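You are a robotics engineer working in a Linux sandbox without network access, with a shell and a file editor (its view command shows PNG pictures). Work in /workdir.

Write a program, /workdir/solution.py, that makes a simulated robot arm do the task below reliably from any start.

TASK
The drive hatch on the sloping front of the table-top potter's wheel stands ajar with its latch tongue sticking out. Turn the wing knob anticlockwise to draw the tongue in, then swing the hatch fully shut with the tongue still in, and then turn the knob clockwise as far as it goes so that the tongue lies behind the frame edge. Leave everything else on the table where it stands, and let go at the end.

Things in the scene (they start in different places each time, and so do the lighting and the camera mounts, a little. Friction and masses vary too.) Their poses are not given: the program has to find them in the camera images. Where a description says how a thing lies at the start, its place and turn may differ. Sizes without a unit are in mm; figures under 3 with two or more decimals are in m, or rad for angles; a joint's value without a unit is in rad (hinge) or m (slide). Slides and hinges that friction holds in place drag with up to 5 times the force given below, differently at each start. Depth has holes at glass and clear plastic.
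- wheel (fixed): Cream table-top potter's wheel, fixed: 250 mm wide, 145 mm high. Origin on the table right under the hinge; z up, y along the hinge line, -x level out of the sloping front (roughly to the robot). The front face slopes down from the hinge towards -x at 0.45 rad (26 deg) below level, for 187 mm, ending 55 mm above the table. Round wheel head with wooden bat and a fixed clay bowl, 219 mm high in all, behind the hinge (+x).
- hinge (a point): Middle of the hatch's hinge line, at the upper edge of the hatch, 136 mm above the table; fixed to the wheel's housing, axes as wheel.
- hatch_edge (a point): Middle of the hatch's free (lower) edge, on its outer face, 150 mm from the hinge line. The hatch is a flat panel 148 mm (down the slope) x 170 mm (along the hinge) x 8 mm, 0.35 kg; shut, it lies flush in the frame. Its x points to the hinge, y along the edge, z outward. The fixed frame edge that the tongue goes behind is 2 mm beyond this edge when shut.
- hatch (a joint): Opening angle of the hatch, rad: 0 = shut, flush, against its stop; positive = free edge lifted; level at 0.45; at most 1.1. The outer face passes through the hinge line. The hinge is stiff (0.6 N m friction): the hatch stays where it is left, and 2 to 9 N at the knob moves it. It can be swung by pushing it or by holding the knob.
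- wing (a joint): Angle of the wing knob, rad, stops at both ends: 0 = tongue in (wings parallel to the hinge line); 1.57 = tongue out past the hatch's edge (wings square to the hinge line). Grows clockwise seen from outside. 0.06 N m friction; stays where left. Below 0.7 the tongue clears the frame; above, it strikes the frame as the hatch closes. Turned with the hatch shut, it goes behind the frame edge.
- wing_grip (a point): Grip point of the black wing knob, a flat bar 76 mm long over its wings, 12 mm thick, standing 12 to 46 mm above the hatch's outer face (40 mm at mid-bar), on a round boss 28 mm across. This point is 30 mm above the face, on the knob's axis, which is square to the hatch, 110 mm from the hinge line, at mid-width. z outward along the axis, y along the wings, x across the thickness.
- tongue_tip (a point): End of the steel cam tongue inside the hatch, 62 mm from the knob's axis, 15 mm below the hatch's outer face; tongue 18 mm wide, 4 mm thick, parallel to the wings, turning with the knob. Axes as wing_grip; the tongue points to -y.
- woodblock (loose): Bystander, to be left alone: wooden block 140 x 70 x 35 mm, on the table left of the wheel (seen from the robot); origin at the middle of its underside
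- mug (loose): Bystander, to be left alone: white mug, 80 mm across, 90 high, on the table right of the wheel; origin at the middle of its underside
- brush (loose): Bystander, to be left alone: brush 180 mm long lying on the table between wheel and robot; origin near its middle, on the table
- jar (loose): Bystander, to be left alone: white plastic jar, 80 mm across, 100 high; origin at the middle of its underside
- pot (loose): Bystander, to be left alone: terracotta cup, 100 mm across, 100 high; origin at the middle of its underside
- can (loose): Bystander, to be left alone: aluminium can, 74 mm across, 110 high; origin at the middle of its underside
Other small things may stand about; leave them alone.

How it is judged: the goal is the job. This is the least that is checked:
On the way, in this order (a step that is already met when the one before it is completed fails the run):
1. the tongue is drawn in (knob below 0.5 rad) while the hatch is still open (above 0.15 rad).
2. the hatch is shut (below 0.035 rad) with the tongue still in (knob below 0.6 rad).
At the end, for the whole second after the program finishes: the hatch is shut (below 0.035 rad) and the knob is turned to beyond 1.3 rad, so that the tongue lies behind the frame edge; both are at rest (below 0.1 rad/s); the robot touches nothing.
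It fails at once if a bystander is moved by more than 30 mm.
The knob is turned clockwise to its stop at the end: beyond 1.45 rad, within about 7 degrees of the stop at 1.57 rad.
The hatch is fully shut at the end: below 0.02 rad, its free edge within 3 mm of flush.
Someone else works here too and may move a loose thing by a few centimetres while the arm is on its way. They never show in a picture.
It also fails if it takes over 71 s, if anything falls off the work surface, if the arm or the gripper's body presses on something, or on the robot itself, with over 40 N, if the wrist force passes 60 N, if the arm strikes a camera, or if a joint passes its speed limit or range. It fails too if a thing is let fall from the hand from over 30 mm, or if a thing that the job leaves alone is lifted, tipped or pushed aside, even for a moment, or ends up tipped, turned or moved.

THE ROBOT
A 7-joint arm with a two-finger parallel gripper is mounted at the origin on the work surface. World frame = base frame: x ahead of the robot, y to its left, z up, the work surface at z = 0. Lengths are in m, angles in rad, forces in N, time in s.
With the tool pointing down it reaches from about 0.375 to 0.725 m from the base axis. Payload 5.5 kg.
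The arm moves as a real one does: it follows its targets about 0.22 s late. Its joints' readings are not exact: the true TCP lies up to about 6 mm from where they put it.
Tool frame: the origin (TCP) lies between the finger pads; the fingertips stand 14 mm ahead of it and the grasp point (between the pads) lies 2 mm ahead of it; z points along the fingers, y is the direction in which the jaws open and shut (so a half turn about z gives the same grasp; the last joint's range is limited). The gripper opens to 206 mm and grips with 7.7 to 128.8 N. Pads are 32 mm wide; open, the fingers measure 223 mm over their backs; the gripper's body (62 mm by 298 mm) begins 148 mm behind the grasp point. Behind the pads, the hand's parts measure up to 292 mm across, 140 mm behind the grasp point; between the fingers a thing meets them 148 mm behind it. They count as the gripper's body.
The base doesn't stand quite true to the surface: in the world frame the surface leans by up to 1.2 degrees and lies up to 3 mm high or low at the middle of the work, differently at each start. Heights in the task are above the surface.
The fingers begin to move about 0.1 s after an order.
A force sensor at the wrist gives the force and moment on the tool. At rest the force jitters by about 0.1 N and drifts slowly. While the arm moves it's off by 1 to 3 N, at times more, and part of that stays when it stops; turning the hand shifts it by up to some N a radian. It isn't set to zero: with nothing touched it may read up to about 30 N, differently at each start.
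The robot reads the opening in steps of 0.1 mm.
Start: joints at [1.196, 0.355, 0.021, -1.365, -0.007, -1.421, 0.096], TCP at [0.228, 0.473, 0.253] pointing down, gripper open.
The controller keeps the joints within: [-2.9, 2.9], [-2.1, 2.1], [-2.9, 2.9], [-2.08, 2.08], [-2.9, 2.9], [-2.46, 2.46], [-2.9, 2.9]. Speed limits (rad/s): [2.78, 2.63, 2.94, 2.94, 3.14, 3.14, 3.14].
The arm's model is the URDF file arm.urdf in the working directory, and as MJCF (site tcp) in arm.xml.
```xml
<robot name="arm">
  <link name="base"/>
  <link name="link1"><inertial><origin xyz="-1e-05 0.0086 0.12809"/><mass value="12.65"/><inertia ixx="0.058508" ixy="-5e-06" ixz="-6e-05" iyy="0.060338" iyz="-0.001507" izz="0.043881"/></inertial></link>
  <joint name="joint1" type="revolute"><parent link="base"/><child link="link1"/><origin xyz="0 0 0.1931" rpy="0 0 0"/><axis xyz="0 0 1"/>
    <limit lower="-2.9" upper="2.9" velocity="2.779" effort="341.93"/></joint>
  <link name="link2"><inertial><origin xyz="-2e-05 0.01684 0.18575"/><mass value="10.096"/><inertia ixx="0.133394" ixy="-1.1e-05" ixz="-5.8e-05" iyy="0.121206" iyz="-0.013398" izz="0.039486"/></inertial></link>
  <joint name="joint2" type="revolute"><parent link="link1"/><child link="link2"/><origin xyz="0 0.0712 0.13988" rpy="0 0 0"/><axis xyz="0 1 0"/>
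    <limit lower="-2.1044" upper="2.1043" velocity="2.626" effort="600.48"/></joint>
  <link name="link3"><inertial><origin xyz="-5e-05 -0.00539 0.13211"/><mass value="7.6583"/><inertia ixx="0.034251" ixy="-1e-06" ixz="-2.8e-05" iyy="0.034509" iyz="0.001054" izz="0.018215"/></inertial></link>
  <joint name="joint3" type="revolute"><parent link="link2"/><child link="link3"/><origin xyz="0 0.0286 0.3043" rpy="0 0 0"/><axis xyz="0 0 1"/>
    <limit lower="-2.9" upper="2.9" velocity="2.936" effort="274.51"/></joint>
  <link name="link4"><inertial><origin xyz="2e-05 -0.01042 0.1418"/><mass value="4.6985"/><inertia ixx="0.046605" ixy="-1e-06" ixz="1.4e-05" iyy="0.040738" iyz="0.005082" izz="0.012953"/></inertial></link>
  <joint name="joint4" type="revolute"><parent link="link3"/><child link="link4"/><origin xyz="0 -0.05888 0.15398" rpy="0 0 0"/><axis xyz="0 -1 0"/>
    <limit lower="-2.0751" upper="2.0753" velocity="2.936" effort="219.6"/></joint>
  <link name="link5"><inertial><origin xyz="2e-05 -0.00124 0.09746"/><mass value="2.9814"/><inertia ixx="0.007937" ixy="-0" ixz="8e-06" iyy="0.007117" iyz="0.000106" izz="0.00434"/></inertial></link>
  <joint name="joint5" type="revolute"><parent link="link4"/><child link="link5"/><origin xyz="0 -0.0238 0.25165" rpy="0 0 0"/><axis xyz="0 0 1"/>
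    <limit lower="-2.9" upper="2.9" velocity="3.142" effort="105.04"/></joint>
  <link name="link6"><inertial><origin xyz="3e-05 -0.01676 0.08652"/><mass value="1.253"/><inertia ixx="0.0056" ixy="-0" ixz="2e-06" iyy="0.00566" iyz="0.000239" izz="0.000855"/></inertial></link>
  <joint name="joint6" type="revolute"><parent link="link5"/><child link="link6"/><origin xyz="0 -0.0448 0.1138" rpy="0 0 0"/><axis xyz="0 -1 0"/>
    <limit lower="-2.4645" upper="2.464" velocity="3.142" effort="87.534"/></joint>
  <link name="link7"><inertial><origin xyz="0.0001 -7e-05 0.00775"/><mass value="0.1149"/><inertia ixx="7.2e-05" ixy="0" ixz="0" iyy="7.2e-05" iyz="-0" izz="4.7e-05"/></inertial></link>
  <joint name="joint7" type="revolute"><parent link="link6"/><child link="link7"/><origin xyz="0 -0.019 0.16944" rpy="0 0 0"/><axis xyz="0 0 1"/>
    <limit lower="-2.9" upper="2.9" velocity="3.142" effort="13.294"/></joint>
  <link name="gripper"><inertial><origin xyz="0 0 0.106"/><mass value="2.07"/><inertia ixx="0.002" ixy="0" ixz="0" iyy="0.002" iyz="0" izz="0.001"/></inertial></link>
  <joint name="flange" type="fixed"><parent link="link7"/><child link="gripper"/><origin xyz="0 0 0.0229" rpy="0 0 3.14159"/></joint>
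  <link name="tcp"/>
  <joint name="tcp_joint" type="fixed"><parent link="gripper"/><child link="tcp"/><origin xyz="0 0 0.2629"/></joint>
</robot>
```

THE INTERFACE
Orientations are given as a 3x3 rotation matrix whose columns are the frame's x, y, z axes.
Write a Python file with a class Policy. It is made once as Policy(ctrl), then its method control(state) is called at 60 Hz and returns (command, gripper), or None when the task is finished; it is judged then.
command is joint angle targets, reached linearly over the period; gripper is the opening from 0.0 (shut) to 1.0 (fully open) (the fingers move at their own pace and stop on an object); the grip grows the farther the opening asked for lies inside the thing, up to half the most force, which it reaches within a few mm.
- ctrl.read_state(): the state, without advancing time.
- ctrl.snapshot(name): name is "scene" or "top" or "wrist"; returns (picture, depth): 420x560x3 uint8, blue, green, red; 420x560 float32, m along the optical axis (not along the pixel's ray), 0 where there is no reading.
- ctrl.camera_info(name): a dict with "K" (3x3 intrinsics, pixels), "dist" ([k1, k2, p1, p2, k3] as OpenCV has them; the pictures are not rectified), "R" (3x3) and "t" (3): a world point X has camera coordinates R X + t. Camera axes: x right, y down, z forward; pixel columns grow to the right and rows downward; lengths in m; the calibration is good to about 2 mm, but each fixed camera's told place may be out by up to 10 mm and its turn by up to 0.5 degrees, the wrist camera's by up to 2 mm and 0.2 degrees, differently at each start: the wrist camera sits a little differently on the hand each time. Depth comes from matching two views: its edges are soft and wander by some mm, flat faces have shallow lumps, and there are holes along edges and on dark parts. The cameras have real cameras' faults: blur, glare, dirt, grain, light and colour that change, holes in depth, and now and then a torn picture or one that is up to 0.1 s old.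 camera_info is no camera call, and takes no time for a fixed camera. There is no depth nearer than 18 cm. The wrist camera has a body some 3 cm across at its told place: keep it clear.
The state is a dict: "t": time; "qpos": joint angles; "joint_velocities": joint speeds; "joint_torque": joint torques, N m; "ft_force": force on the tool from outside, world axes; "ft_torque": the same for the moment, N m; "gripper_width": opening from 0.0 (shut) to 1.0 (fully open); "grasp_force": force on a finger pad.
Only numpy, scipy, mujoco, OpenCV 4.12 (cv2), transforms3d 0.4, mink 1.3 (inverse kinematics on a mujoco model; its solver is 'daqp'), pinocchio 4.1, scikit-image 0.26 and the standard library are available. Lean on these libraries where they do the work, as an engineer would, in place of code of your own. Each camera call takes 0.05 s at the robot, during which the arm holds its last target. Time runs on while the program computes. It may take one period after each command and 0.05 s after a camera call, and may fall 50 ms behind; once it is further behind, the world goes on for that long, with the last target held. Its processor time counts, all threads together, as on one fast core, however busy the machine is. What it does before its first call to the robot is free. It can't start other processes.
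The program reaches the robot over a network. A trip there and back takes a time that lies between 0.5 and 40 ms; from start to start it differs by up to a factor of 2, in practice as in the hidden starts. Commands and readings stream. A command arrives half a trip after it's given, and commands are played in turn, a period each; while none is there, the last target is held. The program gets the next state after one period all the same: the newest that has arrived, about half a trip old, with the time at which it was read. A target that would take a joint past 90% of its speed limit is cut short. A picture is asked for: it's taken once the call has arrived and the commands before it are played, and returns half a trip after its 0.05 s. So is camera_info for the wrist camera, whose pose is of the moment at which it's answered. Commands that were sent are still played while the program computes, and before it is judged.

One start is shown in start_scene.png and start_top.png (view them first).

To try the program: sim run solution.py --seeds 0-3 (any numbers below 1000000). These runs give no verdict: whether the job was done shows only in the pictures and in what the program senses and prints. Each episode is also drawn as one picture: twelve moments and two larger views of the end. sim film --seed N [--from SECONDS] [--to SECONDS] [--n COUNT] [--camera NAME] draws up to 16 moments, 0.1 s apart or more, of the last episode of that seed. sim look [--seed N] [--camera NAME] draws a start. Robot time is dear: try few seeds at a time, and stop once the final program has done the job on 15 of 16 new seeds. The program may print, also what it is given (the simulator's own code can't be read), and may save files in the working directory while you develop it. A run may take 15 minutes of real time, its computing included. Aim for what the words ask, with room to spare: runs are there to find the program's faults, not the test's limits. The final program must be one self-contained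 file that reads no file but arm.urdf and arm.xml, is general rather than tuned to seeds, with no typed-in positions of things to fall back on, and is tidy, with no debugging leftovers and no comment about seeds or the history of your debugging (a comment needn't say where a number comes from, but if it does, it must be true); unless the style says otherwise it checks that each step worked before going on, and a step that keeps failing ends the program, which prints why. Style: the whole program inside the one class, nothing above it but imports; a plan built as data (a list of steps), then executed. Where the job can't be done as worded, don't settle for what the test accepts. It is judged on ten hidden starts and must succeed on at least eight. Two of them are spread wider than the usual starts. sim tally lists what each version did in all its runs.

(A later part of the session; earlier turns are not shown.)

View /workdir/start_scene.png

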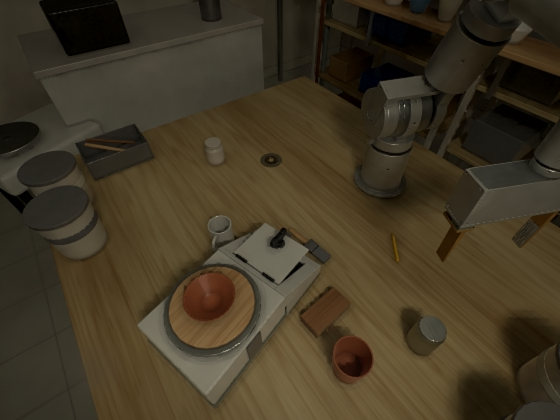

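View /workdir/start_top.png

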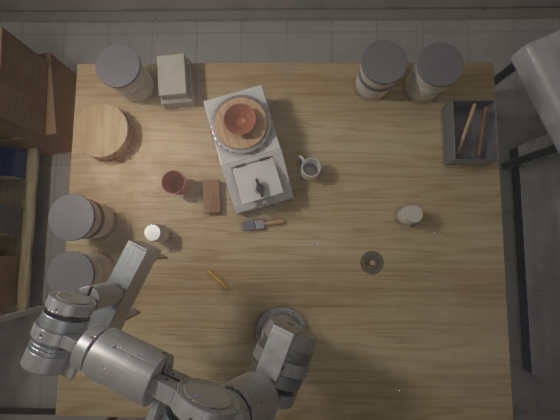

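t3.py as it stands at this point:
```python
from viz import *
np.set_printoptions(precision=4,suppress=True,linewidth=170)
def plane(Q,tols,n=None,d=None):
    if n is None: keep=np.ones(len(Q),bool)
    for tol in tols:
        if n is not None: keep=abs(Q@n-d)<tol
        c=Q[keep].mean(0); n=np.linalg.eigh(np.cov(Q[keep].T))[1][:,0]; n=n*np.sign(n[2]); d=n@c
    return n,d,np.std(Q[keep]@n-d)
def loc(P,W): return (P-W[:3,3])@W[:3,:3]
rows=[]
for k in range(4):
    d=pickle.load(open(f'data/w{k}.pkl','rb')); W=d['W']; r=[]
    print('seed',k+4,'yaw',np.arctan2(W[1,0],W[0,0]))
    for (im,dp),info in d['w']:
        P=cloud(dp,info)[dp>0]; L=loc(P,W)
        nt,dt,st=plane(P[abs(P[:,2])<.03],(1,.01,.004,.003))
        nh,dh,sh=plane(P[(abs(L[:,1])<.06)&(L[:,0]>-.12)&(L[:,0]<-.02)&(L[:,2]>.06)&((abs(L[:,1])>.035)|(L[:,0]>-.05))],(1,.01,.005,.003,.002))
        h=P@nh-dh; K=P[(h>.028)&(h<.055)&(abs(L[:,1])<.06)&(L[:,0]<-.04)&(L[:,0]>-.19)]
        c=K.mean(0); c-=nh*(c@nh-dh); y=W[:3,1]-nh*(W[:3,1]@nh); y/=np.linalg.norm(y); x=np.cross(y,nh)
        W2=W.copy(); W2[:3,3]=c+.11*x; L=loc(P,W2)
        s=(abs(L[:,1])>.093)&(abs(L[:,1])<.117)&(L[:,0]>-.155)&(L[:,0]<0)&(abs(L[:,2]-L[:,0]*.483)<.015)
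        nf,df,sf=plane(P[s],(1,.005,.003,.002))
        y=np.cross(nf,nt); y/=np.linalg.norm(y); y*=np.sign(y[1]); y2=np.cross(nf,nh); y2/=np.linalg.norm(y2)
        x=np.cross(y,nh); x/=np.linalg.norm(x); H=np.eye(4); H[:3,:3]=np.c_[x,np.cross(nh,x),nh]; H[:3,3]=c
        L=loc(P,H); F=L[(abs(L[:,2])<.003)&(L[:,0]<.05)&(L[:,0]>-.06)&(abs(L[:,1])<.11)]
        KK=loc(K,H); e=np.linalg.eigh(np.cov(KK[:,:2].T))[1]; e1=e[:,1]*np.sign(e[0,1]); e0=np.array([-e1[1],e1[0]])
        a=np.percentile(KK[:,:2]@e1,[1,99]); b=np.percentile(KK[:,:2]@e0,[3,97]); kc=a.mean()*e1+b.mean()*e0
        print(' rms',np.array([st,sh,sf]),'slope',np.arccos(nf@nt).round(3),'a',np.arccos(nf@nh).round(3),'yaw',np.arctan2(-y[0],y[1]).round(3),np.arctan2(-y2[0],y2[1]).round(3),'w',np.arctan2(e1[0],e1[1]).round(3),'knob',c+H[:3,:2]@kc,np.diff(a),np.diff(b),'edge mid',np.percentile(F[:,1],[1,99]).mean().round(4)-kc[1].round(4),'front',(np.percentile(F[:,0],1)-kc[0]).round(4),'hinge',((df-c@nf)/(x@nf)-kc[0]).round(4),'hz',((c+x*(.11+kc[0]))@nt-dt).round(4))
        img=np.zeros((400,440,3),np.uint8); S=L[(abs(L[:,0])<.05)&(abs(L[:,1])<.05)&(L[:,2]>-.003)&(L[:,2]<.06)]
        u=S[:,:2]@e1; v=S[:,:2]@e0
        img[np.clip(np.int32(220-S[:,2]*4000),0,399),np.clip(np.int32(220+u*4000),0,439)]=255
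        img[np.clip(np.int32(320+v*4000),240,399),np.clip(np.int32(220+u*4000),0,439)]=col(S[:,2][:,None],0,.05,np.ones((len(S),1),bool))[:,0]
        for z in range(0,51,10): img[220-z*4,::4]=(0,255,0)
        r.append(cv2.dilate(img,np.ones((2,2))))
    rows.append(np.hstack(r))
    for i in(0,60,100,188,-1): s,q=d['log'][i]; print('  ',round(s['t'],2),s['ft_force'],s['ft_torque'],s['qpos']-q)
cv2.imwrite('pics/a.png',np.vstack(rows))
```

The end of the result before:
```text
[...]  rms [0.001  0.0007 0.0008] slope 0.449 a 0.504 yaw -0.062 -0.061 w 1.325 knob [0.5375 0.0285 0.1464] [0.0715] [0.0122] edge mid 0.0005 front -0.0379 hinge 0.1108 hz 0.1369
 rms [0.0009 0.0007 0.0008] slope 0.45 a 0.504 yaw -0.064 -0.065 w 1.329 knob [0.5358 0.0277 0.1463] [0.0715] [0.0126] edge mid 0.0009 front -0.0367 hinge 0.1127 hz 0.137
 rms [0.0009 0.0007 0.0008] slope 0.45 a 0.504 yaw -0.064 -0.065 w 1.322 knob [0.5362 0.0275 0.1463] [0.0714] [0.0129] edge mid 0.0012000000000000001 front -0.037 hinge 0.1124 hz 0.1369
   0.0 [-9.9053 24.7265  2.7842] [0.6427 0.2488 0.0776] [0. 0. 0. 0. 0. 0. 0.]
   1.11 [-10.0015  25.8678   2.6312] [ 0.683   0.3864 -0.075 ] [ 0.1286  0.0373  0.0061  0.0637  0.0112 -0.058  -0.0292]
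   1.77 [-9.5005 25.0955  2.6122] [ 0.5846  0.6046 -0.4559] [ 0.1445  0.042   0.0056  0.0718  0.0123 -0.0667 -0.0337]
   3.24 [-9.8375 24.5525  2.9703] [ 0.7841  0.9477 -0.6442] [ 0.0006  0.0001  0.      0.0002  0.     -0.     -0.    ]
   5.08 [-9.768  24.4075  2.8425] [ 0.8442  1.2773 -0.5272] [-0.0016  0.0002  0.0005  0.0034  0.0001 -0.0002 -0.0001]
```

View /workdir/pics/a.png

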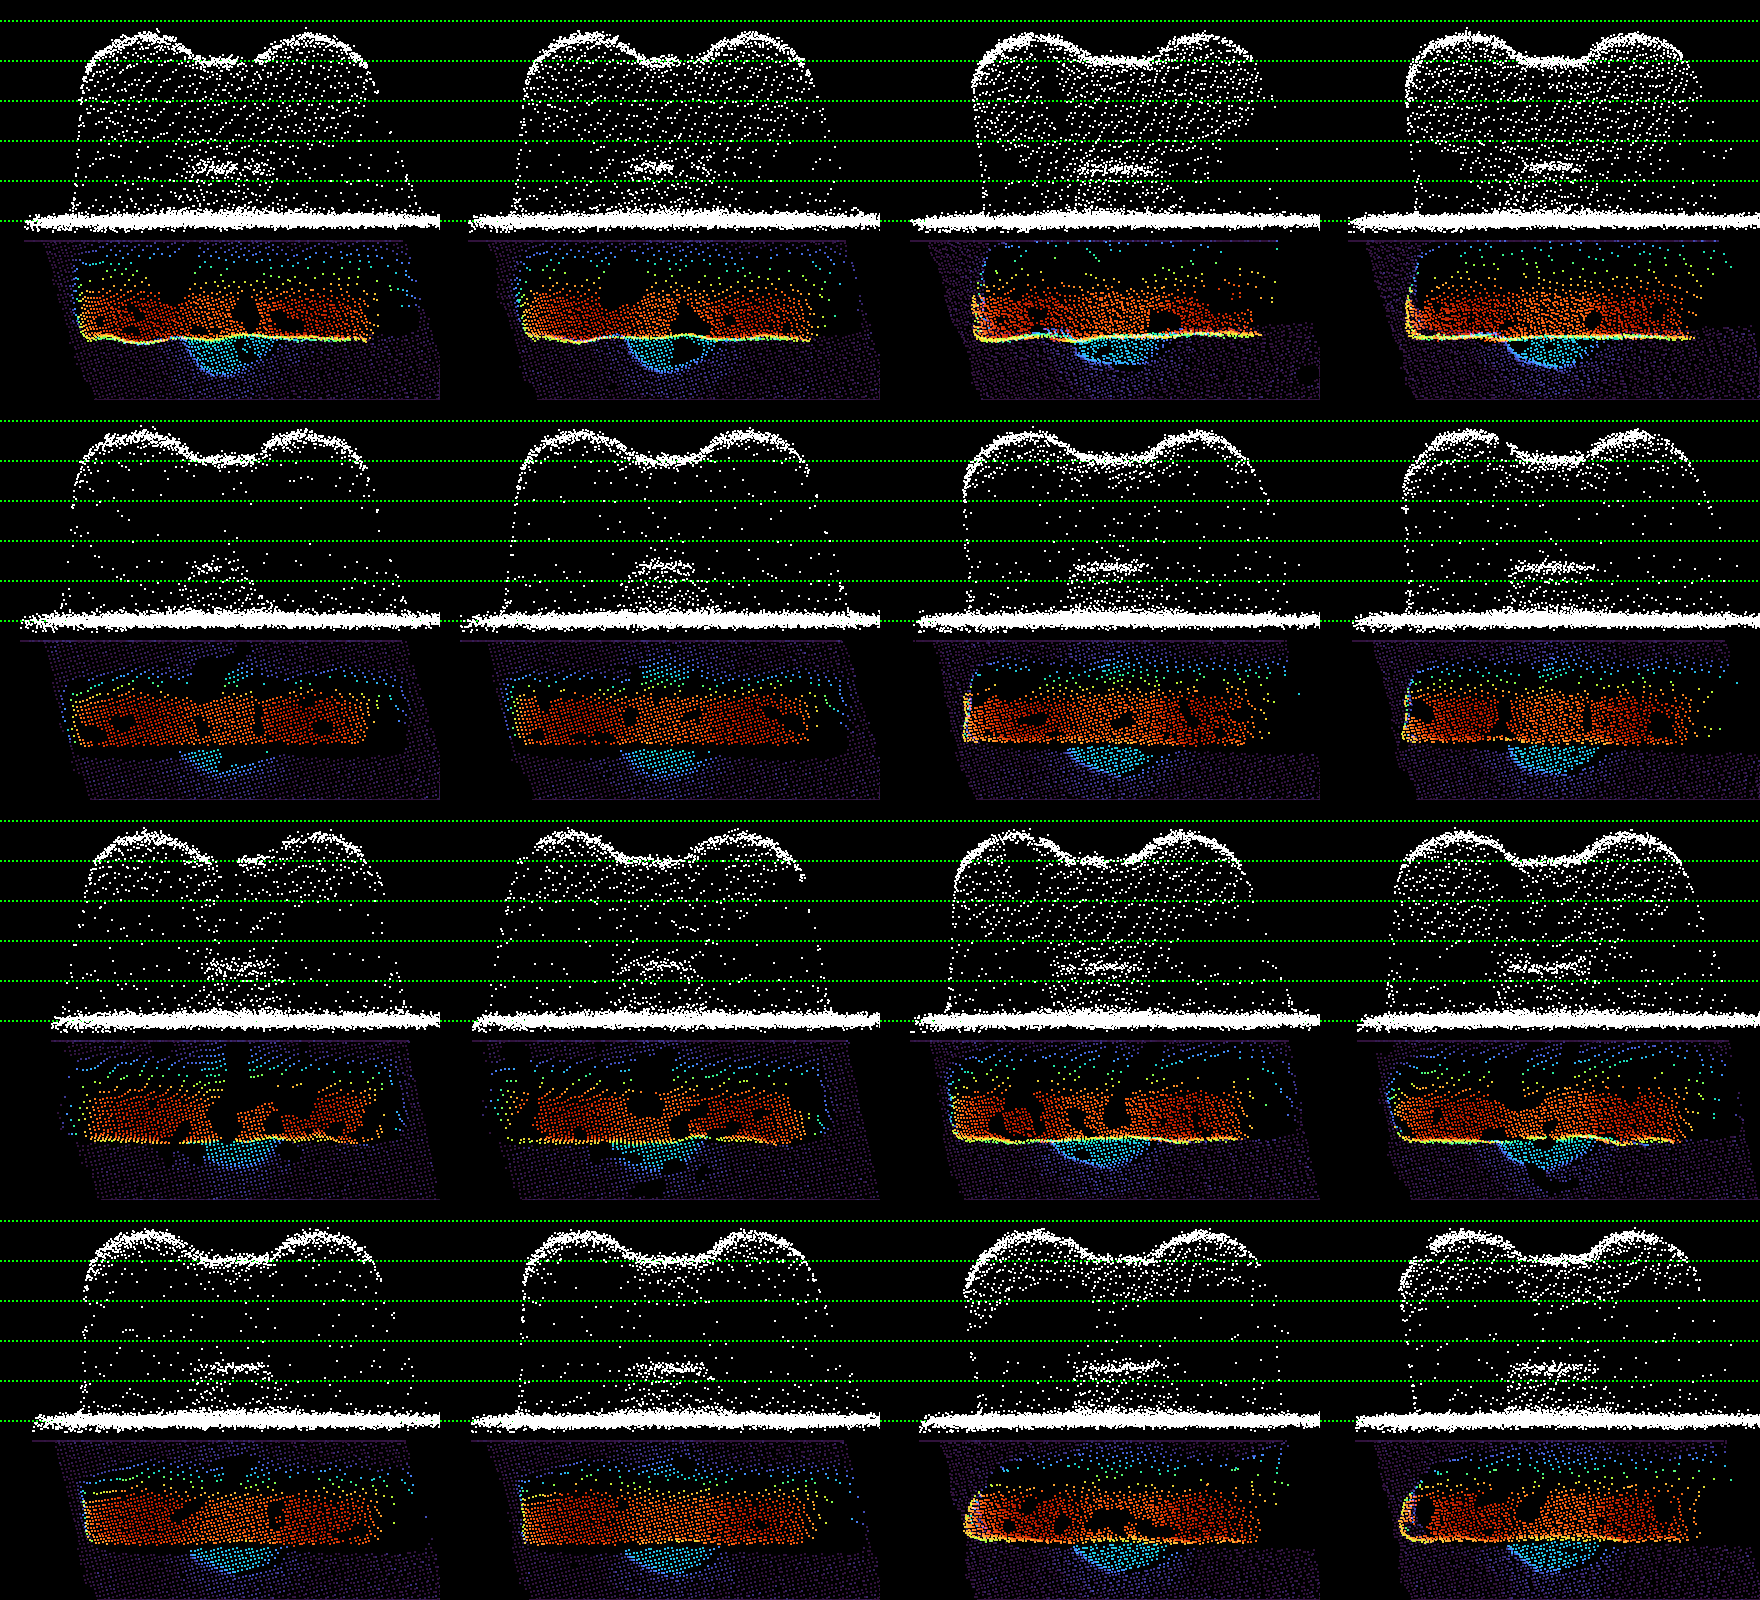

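```bash
cd /workdir; cat > solution.py <<'E'
import cv2
import mink
import mujoco
import numpy as np
from scipy.spatial.transform import Rotation


class Policy:
    """Draws in the latch tongue, shuts the potter's wheel's hatch and latches it.

    The top camera finds the wheel; the wrist camera measures hatch and knob before and
    after every step. The knob is turned with the jaws as a fork, a little wider than the
    bar, so that the hand can lean off the knob's axis where the elbow's range demands it.
    The hatch is pushed shut with a fingertip on either side of the knob.

    Actions are generators that yield once per control period. Poses are 4x4 matrices.
    Units are m, rad, N and s.
    """

    DT = 1 / 60
    TRIES = 3

    # The wheel.
    SLOPE = 0.45
    HINGE_HEIGHT = 0.136
    DECK_HEIGHT = 0.145
    FRONT_LENGTH = 0.187
    HALF_WIDTH = 0.125
    KNOB_RADIUS = 0.110         # from the hinge line to the knob's axis
    BAR_THICKNESS = 0.012
    BAR_TOP = 0.043             # above the hatch's face, where the pads' edges bear on it
    WING_IN, WING_OUT = 0.0, 1.57

    # The hand.
    STROKE = 0.206
    TIP_AHEAD = 0.014
    PAD_HALF_WIDTH = 0.016
    ELBOW_RANGE = (-1.98, -0.5)

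    # How the hand works on the hatch. Heights are the TCP's, above the hatch's face.
    HOVER_HEIGHT = 0.085
    FORK_HEIGHT = 0.036
    FORK_PLAY = 0.001
    APPROACH_GAP = 0.040
    PUSH_GAP = 0.110
    PUSH_RADIUS = 0.128
    FORCE_LIMIT = 42.0

    def __init__(self, ctrl):
        self.ctrl = ctrl
        model = mujoco.MjModel.from_xml_path("arm.xml")
        self.arm = mink.Configuration(model)
        self.tcp_task = mink.FrameTask("tcp", "site", 1.0, 0.3, lm_damping=1.0)
        self.posture_task = mink.PostureTask(model, np.array([0, 0, 0.01, 0, 0, 0, 0]) + 1e-4)
        self.posture_task.set_target(np.zeros(model.nq))
        self.limits = [mink.ConfigurationLimit(model)]
        self.rays = {}

        self.state = None
        self.q = None           # joint targets
        self.gap = self.STROKE  # ordered opening of the jaws
        self.force_zero = self.torque_zero = np.zeros(3)

        self.hinge = None       # pose of the hinge's middle, axes as the wheel's
        self.hatch = None       # opening angle
        self.wing = None        # knob angle
        self.program = self.execute(self.build_plan())

    def control(self, state):
        self.state = state
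        if self.q is None:
            self.q = np.array(state["qpos"])
        try:
            next(self.program)
        except StopIteration:
            return None
        return self.q.copy(), self.gap / self.STROKE

    # ------------------------------------------------------------------ the plan

    def build_plan(self):
        """Each step has an action and a goal that the look after the action must confirm."""
        return [
            dict(name="find the hatch", action=self.find_wheel,
                 goal=lambda: self.wing is not None),
            dict(name="draw the tongue in", action=lambda: self.turn_knob(self.WING_IN),
                 goal=lambda: self.wing < 0.25),
            dict(name="swing the hatch shut", action=self.push_hatch,
                 goal=lambda: self.hatch < 0.012 and self.wing < 0.5),
            dict(name="turn the knob to its stop", action=lambda: self.turn_knob(self.WING_OUT),
                 goal=lambda: self.wing > 1.49),
            dict(name="leave the hatch flush", action=self.push_hatch,
                 goal=lambda: self.hatch < 0.012 and self.wing > 1.49),
        ]

    def execute(self, plan):
        for step in plan:
            tries, trouble = 0, None
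            while not step["goal"]():
                if tries == self.TRIES:
                    print(f"Gave up: could not {step['name']} in {tries} tries: {trouble}.")
                    return
                tries += 1
                try:
                    yield from step["action"]()
                    yield from self.look()
                    trouble = f"hatch at {self.hatch:.3f} rad, knob at {self.wing:.2f} rad"
                except RuntimeError as error:
                    trouble = str(error)
                print(f"{self.state['t']:5.1f} s, {step['name']}: {trouble}")
        print("Done: the hatch is shut and latched.")

    # ------------------------------------------------------------------ actions

    def find_wheel(self):
        """Places the hinge roughly, by matching the housing's shape to the top camera's depth."""
        yield
        cell, corner, size = 0.008, np.array([0.0, -0.72]), 180
        points = self.cloud("top")
        near = (np.abs(points - [0.55, 0, 0]) < [0.35, 0.6, 0.04]).all(axis=1)
        up, level = self.fit_plane(points[near], (0.02, 0.01, 0.008), "table")
        heights = np.zeros((size, size), np.float32)
        index = np.rint((points[:, :2] - corner) / cell).astype(int)
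        inside = ((index >= 0) & (index < size)).all(axis=1)
        np.maximum.at(heights, (index[inside, 1], index[inside, 0]),
                      np.clip(points[inside] @ up - level, 0, self.DECK_HEIGHT).astype(np.float32))
        heights = cv2.medianBlur(heights, 3)

        x, y = np.meshgrid(np.arange(-26, 35) * cell, np.arange(-20, 21) * cell)
        shape = np.minimum(self.HINGE_HEIGHT + x * np.tan(self.SLOPE), self.DECK_HEIGHT)
        shape[(np.abs(y) < 0.085) & (x > -0.145) & (x < 0)] = self.HINGE_HEIGHT
        shape[(np.abs(y) > self.HALF_WIDTH + cell / 2) | (x < -self.FRONT_LENGTH * np.cos(self.SLOPE) - cell / 2)] = 0
        matches = []
        for yaw in np.arange(-1.2, 1.2, 0.03):
            turn = cv2.getRotationMatrix2D((size / 2, size / 2), np.degrees(yaw), 1)
            turned = cv2.warpAffine(heights, turn, (size, size))
            cost, _, at, _ = cv2.minMaxLoc(cv2.matchTemplate(turned, shape.astype(np.float32), cv2.TM_SQDIFF))
            origin = cv2.invertAffineTransform(turn) @ [at[0] - x[0, 0] / cell, at[1] - y[0, 0] / cell, 1]
            matches.append((cost, yaw, *(corner + origin * cell)))
        cost, yaw, *place = min(matches)
        if np.sqrt(cost / shape.size) > 0.04:
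            raise RuntimeError("nothing in the top picture has the wheel's shape")
        self.hinge = self.shift(*place, self.HINGE_HEIGHT) @ self.turn("z", yaw)

    def look(self):
        """Goes to the viewpoint with open jaws and measures hinge, hatch and knob."""
        view = self.hinge @ self.shift(-0.15, 0, 0.125) @ self.turn("y", -0.28) @ self.turn("x", np.pi)
        yield from self.move_joints(self.solve(view, self.facing(view)), self.STROKE)
        yield from self.settle()
        fits, trouble = [], None
        for _ in range(8):
            try:
                fits.append(self.measure(self.cloud("wrist")))
            except RuntimeError as error:
                trouble = error
            yield
            if len(fits) == 3:
                break
        else:
            raise trouble
        hinges, hatches, wings = zip(*fits)
        self.hinge = self.shift(*np.median([hinge[:3, 3] for hinge in hinges], axis=0))
        self.hinge[:3, :3] = Rotation.from_matrix([hinge[:3, :3] for hinge in hinges]).mean().as_matrix()
        self.hatch, self.wing = np.median(hatches), np.median(wings)

    def turn_knob(self, stop):
        """Forks the knob, turns it until the stop at the given angle is felt, and lets go."""
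        knob = self.hatch_frame(self.hatch) @ self.shift(-self.KNOB_RADIUS, 0, 0)
        middle = (self.WING_IN + self.WING_OUT) / 2
        wing, offset, half_turn = self.wing, np.zeros(3), 0.0

        def pose(lean, angle, rise=0.0):
            return (self.shift(*offset) @ knob @ self.shift(0, 0, self.FORK_HEIGHT) @ self.turn("y", lean)
                    @ self.shift(0, 0, rise) @ self.turn("z", self.WING_OUT - angle + half_turn)
                    @ self.turn("x", np.pi))

        rise = self.HOVER_HEIGHT - self.FORK_HEIGHT
        lean, q = self.least_lean(lambda lean: [pose(lean, middle), pose(lean, middle, rise)])
        if abs(q[6]) > np.pi / 2:
            half_turn = np.pi * np.sign(q[6])
        q[6] += wing - middle - half_turn

        def fork_gap():
            roll = lean * np.cos(wing)
            reach = self.BAR_TOP - (self.FORK_HEIGHT - self.TIP_AHEAD)
            return self.BAR_THICKNESS * np.cos(roll) + reach * abs(np.sin(roll)) + self.FORK_PLAY

        def comply():
            """Gives way to sideways force, which centres the fork on the knob's axis."""
            force = self.force()
            if np.linalg.norm(force) > self.FORCE_LIMIT:
                raise RuntimeError("the knob pushed back too hard")
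            force -= knob[:3, 2] * (knob[:3, 2] @ force)
            size = np.linalg.norm(force)
            if size > 3.0:
                offset[:] += force / size * min(size - 3.0, 20.0) * 2e-4 * self.DT
            self.track(pose(lean, wing))

        yield from self.move_joints(q, self.APPROACH_GAP)
        try:
            yield from self.settle()
            for done in self.ramp(1.0):
                if np.linalg.norm(self.force()) > 15.0:
                    raise RuntimeError("the fingers met something on the way down")
                self.track(pose(lean, wing, rise * (1 - done)))
                yield
            yield from self.settle()
            while self.gap > fork_gap():
                self.gap -= (0.05 if self.gap > fork_gap() + 0.008 else 0.008) * self.DT
                comply()
                yield

            sense, speed = np.sign(stop - middle), 0.0
            while sense * self.torque() > -0.6 and sense * (wing - stop) < 0.3:
                speed = min(speed + 2.0 * self.DT, np.clip(2.5 * sense * (stop - wing), 0.15, 0.7))
                wing += sense * speed * self.DT
                self.gap = fork_gap()
                comply()
                yield
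        except RuntimeError as error:
            print(f"Letting go: {error}.")
        yield from self.open_jaws(self.APPROACH_GAP)
        yield from self.withdraw(rise)

    def push_hatch(self):
        """Pushes the hatch along its arc until its stop is felt."""
        def pose(lean, angle, rise=0.0):
            height = self.TIP_AHEAD * np.cos(lean) + self.PAD_HALF_WIDTH * abs(np.sin(lean))
            return (self.hatch_frame(angle) @ self.shift(-self.PUSH_RADIUS, 0, height) @ self.turn("y", lean)
                    @ self.shift(0, 0, rise) @ self.turn("x", np.pi))

        rise, angle = self.HOVER_HEIGHT - self.TIP_AHEAD, self.hatch + 0.06
        shut_lean, _ = self.least_lean(lambda lean: [pose(lean, -0.05), pose(lean, 0, rise)])
        open_lean, q = self.least_lean(lambda lean: [pose(lean, angle), pose(lean, angle, rise - 0.02)])
        span, leans = (0, angle), (shut_lean, open_lean)

        yield from self.move_joints(q, self.PUSH_GAP)
        yield from self.settle()
        for done in self.ramp(0.8):
            self.track(pose(open_lean, angle, (rise - 0.02) * (1 - done)))
            yield

        speed, drags = 0.0, [0.0]
        while angle > -0.08:
            push = self.force() @ self.hatch_frame(angle)[:3, 2]
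            if angle > 0.03:
                drags.append(push)
            elif push > np.median(drags[-30:]) + 10.0:
                break
            if np.linalg.norm(self.force()) > self.FORCE_LIMIT:
                break
            speed = min(speed + 0.5 * self.DT, np.clip(2.0 * (angle - 0.02), 0.025, 0.25))
            angle -= speed * self.DT
            self.track(pose(np.interp(angle, span, leans), angle))
            yield
        yield from self.withdraw(rise)

    # ------------------------------------------------------------------ perception

    def cloud(self, camera):
        """A new picture's depth readings, as world points."""
        _, depth = self.ctrl.snapshot(camera)
        info = self.ctrl.camera_info(camera)
        if camera not in self.rays:
            pixels = np.indices(depth.shape, float)[::-1].reshape(2, -1).T.reshape(-1, 1, 2)
            rays = cv2.undistortPoints(np.ascontiguousarray(pixels), info["K"], info["dist"])
            self.rays[camera] = cv2.convertPointsToHomogeneous(rays).reshape(*depth.shape, 3)
        seen = depth > 0
        return (self.rays[camera][seen] * depth[seen, None] - info["t"]) @ info["R"]

    def measure(self, points):
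        """Hinge pose, hatch angle and knob angle from a close view, starting from the known hinge."""
        sparse = points[::7]
        up, level = self.fit_plane(sparse[np.abs(sparse[:, 2]) < 0.03], (0.01, 0.004, 0.003), "table")
        hinge = self.hinge
        points = points[(np.abs(self.local(points, hinge) - [-0.08, 0, 0]) < [0.13, 0.16, 0.13]).all(axis=1)]
        for _ in range(2):
            x, y, z = self.local(points, hinge).T
            beside_knob = (np.abs(y) > 0.035) | (x > -0.06)
            on_hatch = (np.abs(y) < 0.06) & (x > -0.115) & (x < -0.025) & beside_knob
            outward, face = self.fit_plane(points[on_hatch], (0.01, 0.005, 0.003, 0.002), "hatch")
            height = points @ outward - face
            bar = points[(height > 0.035) & (height < 0.052) & (np.abs(y) < 0.07) & (x > -0.19) & (x < -0.02)]
            centre, along = self.fit_bar(bar, outward, face)
            hinge = self.hinge_from_knob(centre, outward, hinge[:3, 1], up)

            x, y, z = self.local(points, hinge @ self.turn("y", -self.SLOPE)).T
            on_frame = (np.abs(np.abs(y) - 0.105) < 0.012) & (x > -0.175) & (x < -0.005) & (np.abs(z) < 0.015)
            front, _ = self.fit_plane(points[on_frame], (0.005, 0.003, 0.002), "frame")
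            hinge = self.hinge_from_knob(centre, outward, np.cross(front, up), up)

        if (abs(np.arccos(front @ up) - self.SLOPE) > 0.025
                or abs(hinge[:3, 3] @ up - level - self.HINGE_HEIGHT) > 0.006):
            raise RuntimeError("the wrist picture does not fit the wheel's shape")
        across = hinge[:3, 1]
        hatch = np.arcsin(np.cross(front, outward) @ across)
        wing = np.arctan2(along @ np.cross(across, outward), along @ across)
        return hinge, hatch, (wing + np.pi / 4) % np.pi - np.pi / 4

    def hinge_from_knob(self, centre, outward, across, up):
        """The hinge's pose, given the knob's foot, the hatch's normal and the hinge's direction."""
        y = across - up * (across @ up)
        y /= np.linalg.norm(y)
        hinge = self.shift(*(centre + self.KNOB_RADIUS * np.cross(y, outward)))
        hinge[:3, :3] = np.column_stack([np.cross(y, up), y, up])
        return hinge

    @staticmethod
    def fit_plane(points, tolerances, name):
        """Upward normal and offset of the plane that most points lie in."""
        inliers = points
        for tolerance in tolerances + tolerances[-1:]:
            if len(inliers) < 100:
                raise RuntimeError(f"too little of the {name} is seen")
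            normal = np.linalg.eigh(np.cov(inliers.T))[1][:, 0]
            normal *= np.sign(normal[2])
            offset = np.median(inliers @ normal)
            inliers = points[np.abs(points @ normal - offset) < tolerance]
        return normal, offset

    @staticmethod
    def fit_bar(points, outward, face):
        """The knob's foot on the hatch's face and the direction of its wings."""
        points = points - np.outer(points @ outward - face, outward)
        for width in (0.02, 0.01, 0.009):
            if len(points) < 100:
                raise RuntimeError("too little of the knob is seen")
            centre = points.mean(axis=0)
            axes = np.linalg.eigh(np.cov(points.T))[1][:, 1:]
            flat = (points - centre) @ axes
            points = points[np.abs(flat[:, 0]) < width]
        low, high = np.percentile(flat, [2, 98], axis=0)
        thickness, length = high - low
        if not (thickness < 0.018 and 0.055 < length < 0.08):
            raise RuntimeError("what stands on the hatch does not look like the knob")
        return centre + axes @ (low + high) / 2, axes[:, 1]

    def force(self):
        """Force on the tool since the arm last settled."""
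        return self.state["ft_force"] - self.force_zero

    def torque(self):
        """Moment about the tool's axis since the arm last settled."""
        axes = self.tcp(self.state["qpos"])[:3, :3]
        return (self.state["ft_torque"] @ axes - self.torque_zero)[2]

    # ------------------------------------------------------------------ motion

    def tcp(self, q):
        self.arm.update(q)
        return self.arm.get_transform_frame_to_world("tcp", "site").as_matrix()

    def solve(self, pose, q, iterations=60):
        """Inverse kinematics, starting from the given joint angles."""
        self.arm.update(q)
        self.tcp_task.set_target(mink.SE3.from_matrix(pose))
        for _ in range(iterations):
            step = mink.solve_ik(self.arm, [self.tcp_task, self.posture_task], 1.0, "daqp",
                                 damping=1e-6, limits=self.limits)
            self.arm.integrate_inplace(step, 1.0)
        return self.arm.q.copy()

    @staticmethod
    def facing(pose):
        """An elbow-up posture turned towards the pose, for inverse kinematics to start from."""
        return np.array([np.arctan2(pose[1, 3], pose[0, 3]), 0.35, 0, -1.4, 0, -1.2, 0])

    def least_lean(self, poses_for):
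        """The smallest lean at which the elbow has room for all poses, and the joints at the last."""
        for lean in sorted(np.arange(-0.4, 0.41, 0.025), key=abs):
            for pose in poses_for(lean):
                q = self.solve(pose, self.facing(pose), 30)
                if not (self.ELBOW_RANGE[0] < q[3] < self.ELBOW_RANGE[1]
                        and np.allclose(self.tcp(q), pose, atol=1e-3)):
                    break
            else:
                return lean, q
        raise RuntimeError("the hatch is out of reach")

    def track(self, pose):
        self.q = self.solve(pose, self.q, 3)

    def ramp(self, duration):
        """Minimum-jerk progress from 0 to 1, one value per period."""
        u = np.linspace(0, 1, int(duration / self.DT) + 1)[1:]
        return u ** 3 * (10 - 15 * u + 6 * u * u)

    def move_joints(self, q, gap):
        start_q, start_gap = self.q, self.gap
        speeds = np.array([0.6, 0.6, 0.6, 0.6, 0.9, 0.9, 1.15])
        for done in self.ramp(max(0.9, np.max(np.abs(q - start_q) / speeds))):
            self.q = start_q + (q - start_q) * done
            self.gap = start_gap + (gap - start_gap) * done
            yield

    def settle(self):
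        """Waits for arm and jaws to reach their targets, then zeroes the force sensor."""
        for _ in range(int(1.5 / self.DT)):
            if (np.abs(self.state["qpos"] - self.q).max() < 1e-3
                    and abs(self.state["gripper_width"] * self.STROKE - self.gap) < 0.003):
                break
            yield
        readings = []
        for _ in range(8):
            yield
            readings.append((self.state["ft_force"], self.state["ft_torque"]))
        self.force_zero, torque = np.mean(readings, axis=0)
        self.torque_zero = torque @ self.tcp(self.state["qpos"])[:3, :3]

    def open_jaws(self, gap):
        self.gap = gap
        for _ in range(int(1.5 / self.DT)):
            if self.state["gripper_width"] * self.STROKE > gap - 0.005:
                break
            yield

    def withdraw(self, distance):
        """Backs straight out along the fingers."""
        start = self.tcp(self.q)
        for done in self.ramp(0.7):
            self.track(start @ self.shift(0, 0, -distance * done))
            yield

    # ------------------------------------------------------------------ geometry

    def hatch_frame(self, angle):
        """At the hinge's middle: z out of the hatch's face, -x towards its free edge."""
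        return self.hinge @ self.turn("y", angle - self.SLOPE)

    @staticmethod
    def shift(x, y, z):
        pose = np.eye(4)
        pose[:3, 3] = x, y, z
        return pose

    @staticmethod
    def turn(axis, angle):
        pose = np.eye(4)
        pose[:3, :3] = Rotation.from_euler(axis, angle).as_matrix()
        return pose

    @staticmethod
    def local(points, frame):
        return (points - frame[:3, 3]) @ frame[:3, :3]
E
cat > t4.py <<'E'
import pickle, numpy as np, time
from solution import Policy
np.set_printoptions(precision=4,suppress=True,linewidth=170)
class C:
    def snapshot(s,n): return s.d[0]
    def camera_info(s,n): return s.d[1]
for f in ['p0','p1','p2','p3','w0','w1','w2','w3']:
    d=pickle.load(open(f'data/{f}.pkl','rb')); c=C(); p=Policy(c); c.d=d['top']; t=time.time()
    list(p.find_wheel()); H=p.hinge; print(f,H[:3,3],np.arctan2(H[1,0],H[0,0]),time.time()-t)
    for w in d.get('w',[]):
        c.d=w; t=time.time(); H,a,w=p.measure(p.cloud('wrist')); print('   ',H[:3,3],np.array([np.arctan2(H[1,0],H[0,0]),a,w,time.time()-t]))
E
python t4.py
```

```text
p0 [ 0.6837 -0.07    0.136 ] -0.05999999999999894 0.1082618236541748
p1 [ 0.6964 -0.1195  0.136 ] 0.21000000000000127 0.10179853439331055
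p2 [ 0.711  -0.0317  0.136 ] -0.029999999999998916 0.10140275955200195
p3 [0.6895 0.0149 0.136 ] 0.33000000000000146 0.10031294822692871
w0 [0.7008 0.1363 0.136 ] -0.47999999999999926 0.09112143516540527
    [0.7038 0.1337 0.146 ] [-0.4929  0.531   1.2711  0.043 ]
    [0.7038 0.1336 0.1461] [-0.4926  0.5297  1.2841  0.0262]
    [0.7025 0.1333 0.1461] [-0.4943  0.5291  1.2477  0.0275]
    [0.7027 0.1332 0.146 ] [-0.4938  0.53    1.2702  0.0268]
w1 [ 0.734 -0.063  0.136] -0.29999999999999916 0.09108138084411621
    [ 0.7419 -0.0728  0.1372] [-0.2758  0.4269  1.2774  0.0423]
    [ 0.7417 -0.0727  0.1372] [-0.2753  0.4279  1.2891  0.0255]
    [ 0.7408 -0.0737  0.1374] [-0.2767  0.4272  1.2949  0.0253]
    [ 0.7413 -0.0736  0.1374] [-0.2756  0.4266  1.2988  0.0255]
w2 [0.6902 0.1473 0.136 ] -0.23999999999999908 0.10403800010681152
    [0.6905 0.1402 0.1407] [-0.2208  0.3542  1.3815  0.0431]
    [0.694  0.1397 0.1409] [-0.2222  0.355   1.3771  0.0251]
    [0.691  0.139  0.1408] [-0.2236  0.356   1.3828  0.0268]
    [0.6908 0.139  0.1407] [-0.2239  0.3568  1.3841  0.0265]
w3 [0.6416 0.0288 0.136 ] -0.05999999999999894 0.11172747611999512
    [0.6462 0.0216 0.1389] [-0.0635  0.5028  1.3198  0.0443]
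    [0.6464 0.022  0.1388] [-0.062   0.504   1.3216  0.0249]
    [0.6451 0.0206 0.1387] [-0.0642  0.5051  1.3243  0.0276]
    [0.6456 0.0209 0.1387] [-0.0642  0.5048  1.3181  0.0259]
```

```bash
cd /workdir; cat > mkdev.sh <<'E'
cp solution.py dev.py
cat >> dev.py <<'F'


Base = Policy
class Policy(Base):
    def __init__(s, ctrl):
        super().__init__(ctrl); s.log = []; s.shots = []
    def cloud(s, cam):
        p = super().cloud(cam); s.shots.append((cam, p.astype(np.float32))); return p
    def least_lean(s, f):
        l, q = super().least_lean(f); print('   lean', round(l, 3), np.round(q, 2)); return l, q
    def control(s, st):
        r = super().control(st)
        g = s.program; names = []; loc = {}
        while g is not None and g.gi_frame is not None:
            names.append(g.gi_code.co_name)
            loc.update({k: np.copy(v) for k, v in g.gi_frame.f_locals.items() if k in ('wing', 'angle', 'offset')}); g = g.gi_yieldfrom
        s.log.append(dict(st=st, q=s.q.copy(), gap=s.gap, f0=s.force_zero, t0=s.torque_zero, names=names, loc=loc, hinge=s.hinge, hatch=s.hatch))
        if r is None:
            import pickle, time
            name = f'data/r{time.time_ns()}.pkl'; print(name, s.hinge[:3, 3].round(3), np.arctan2(s.hinge[1, 0], s.hinge[0, 0]).round(2))
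            pickle.dump(dict(log=s.log, shots=s.shots), open(name, 'wb'))
        return r
F
E
cat > show.py <<'E'
import pickle,sys,numpy as np,cv2
from solution import Policy
p=Policy(None); rows=[]
for f in sys.argv[1:]:
    L=pickle.load(open(f,'rb'))['log']; t=np.array([l['st']['t'] for l in L])
    X=[p.tcp(l['st']['qpos']) for l in L]; C=[p.tcp(l['q']) for l in L]
    act=np.array([l['names'][-1:] in (['turn_knob'],['push_hatch'],['open_jaws'],['withdraw']) for l in L])
    F=np.array([(l['st']['ft_force']-l['f0'])@x[:3,:3] for l,x in zip(L,X)])*act[:,None]
    T=np.array([(l['st']['ft_torque']@x[:3,:3]-l['t0'])[2] for l,x in zip(L,X)])*act
    G=np.array([l['st']['grasp_force'] for l in L]); W=np.array([[l['st']['gripper_width']*206,l['gap']*1e3] for l in L])
    O=np.array([l['loc'].get('offset',np.zeros(3))*1e3 for l in L]); A=np.array([[l['loc'].get('wing',0),10*l['loc'].get('angle',0)] for l in L])
    for name,Y,lo,hi,st in(('F tool',F,-50,30,10),('Tz',T,-2,2,.5),('grasp,width,gap',np.c_[G,W],0,50,10),('offset mm, wing, 10*angle',np.c_[O,A],-3,3,1)):
        im=np.full((200,1800,3),255,np.uint8); Y=Y.reshape(len(t),-1); yy=lambda v:np.int32(199-(np.clip(v,lo,hi)-lo)/(hi-lo)*199); xx=lambda v:np.int32(v/t[-1]*1799)
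        for v in np.arange(lo,hi,st): cv2.line(im,(0,int(yy(v))),(1800,int(yy(v))),(220,)*3); cv2.putText(im,str(v),(0,int(yy(v))),0,.35,(0,0,0))
        for v in np.arange(0,t[-1],2): cv2.line(im,(int(xx(v)),0),(int(xx(v)),200),(220,)*3); cv2.putText(im,str(int(v)),(int(xx(v)),10),0,.35,(0,0,0))
        for y,c in zip(Y.T,((0,0,255),(0,160,0),(255,0,0),(0,0,0),(200,0,200))): cv2.polylines(im,[np.c_[xx(t),yy(y)]],False,c)
        cv2.putText(im,name,(40,30),0,.6,(0,0,0)); rows.append(im)
cv2.imwrite('pics/a.png',np.vstack(rows))
E
sh mkdev.sh; sim run dev.py --seeds 6-7 && python show.py $(ls data/r*.pkl | tail -2)
```

View /workdir/pics/a.png

```text
seed 6: ran (38.56 s, 0.25 s of it while the program computed)
  peaks (forces smoothed over 0.04 s; joint_speed as a share of its limit): {'wrist_N': 22.2, 'joint_speed': 0.65}
  printed:
      3.0 s, find the hatch: hatch at 0.503 rad, knob at 1.33 rad
       lean 0.0 [ 0.12  0.48  0.   -1.24  0.02 -1.49 -0.6 ]
     15.3 s, draw the tongue in: hatch at 0.492 rad, knob at -0.01 rad
       lean 0.25 [ 0.19  0.22 -0.   -1.83 -0.05 -0.92  0.28]
       lean 0.0 [ 0.12  0.5  -0.   -1.25  0.03 -1.51  0.18]
     25.2 s, swing the hatch shut: hatch at 0.001 rad, knob at -0.00 rad
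       lean 0.175 [ 0.2   0.17 -0.   -1.9  -0.08 -0.81 -0.47]
     37.2 s, turn the knob to its stop: hatch at -0.002 rad, knob at 1.59 rad
    Done: the hatch is shut and latched.
    data/r1799213825772273718.pkl [0.649 0.022 0.14 ] -0.06
seed 7: ran (38.61 s, 0.2 s of it while the program computed)
  peaks (forces smoothed over 0.04 s; joint_speed as a share of its limit): {'wrist_N': 22.77, 'joint_speed': 0.66}
  printed:
      2.4 s, find the hatch: hatch at 0.529 rad, knob at 1.26 rad
       lean 0.0 [ 0.31  0.69  0.   -0.85  0.07 -1.64  0.02]
     14.2 s, draw the tongue in: hatch at 0.524 rad, knob at -0.01 rad
       lean 0.0 [ 0.72  0.38 -0.   -1.8  -0.56 -0.86  1.56]
       lean 0.0 [ 0.3   0.71  0.   -0.84  0.11 -1.67  0.8 ]
     25.8 s, swing the hatch shut: hatch at -0.002 rad, knob at -0.01 rad
       lean 0.0 [ 0.69  0.38 -0.   -1.77 -0.55 -0.87  0.73]
     37.2 s, turn the knob to its stop: hatch at -0.005 rad, knob at 1.57 rad
    Done: the hatch is shut and latched.
    data/r1799213825044574144.pkl [0.705 0.133 0.147] -0.49
seed 6 drawn, picture: /workdir/pics/film_10_6.png
seed 7 drawn, picture: /workdir/pics/film_10_7.png
2 run
```

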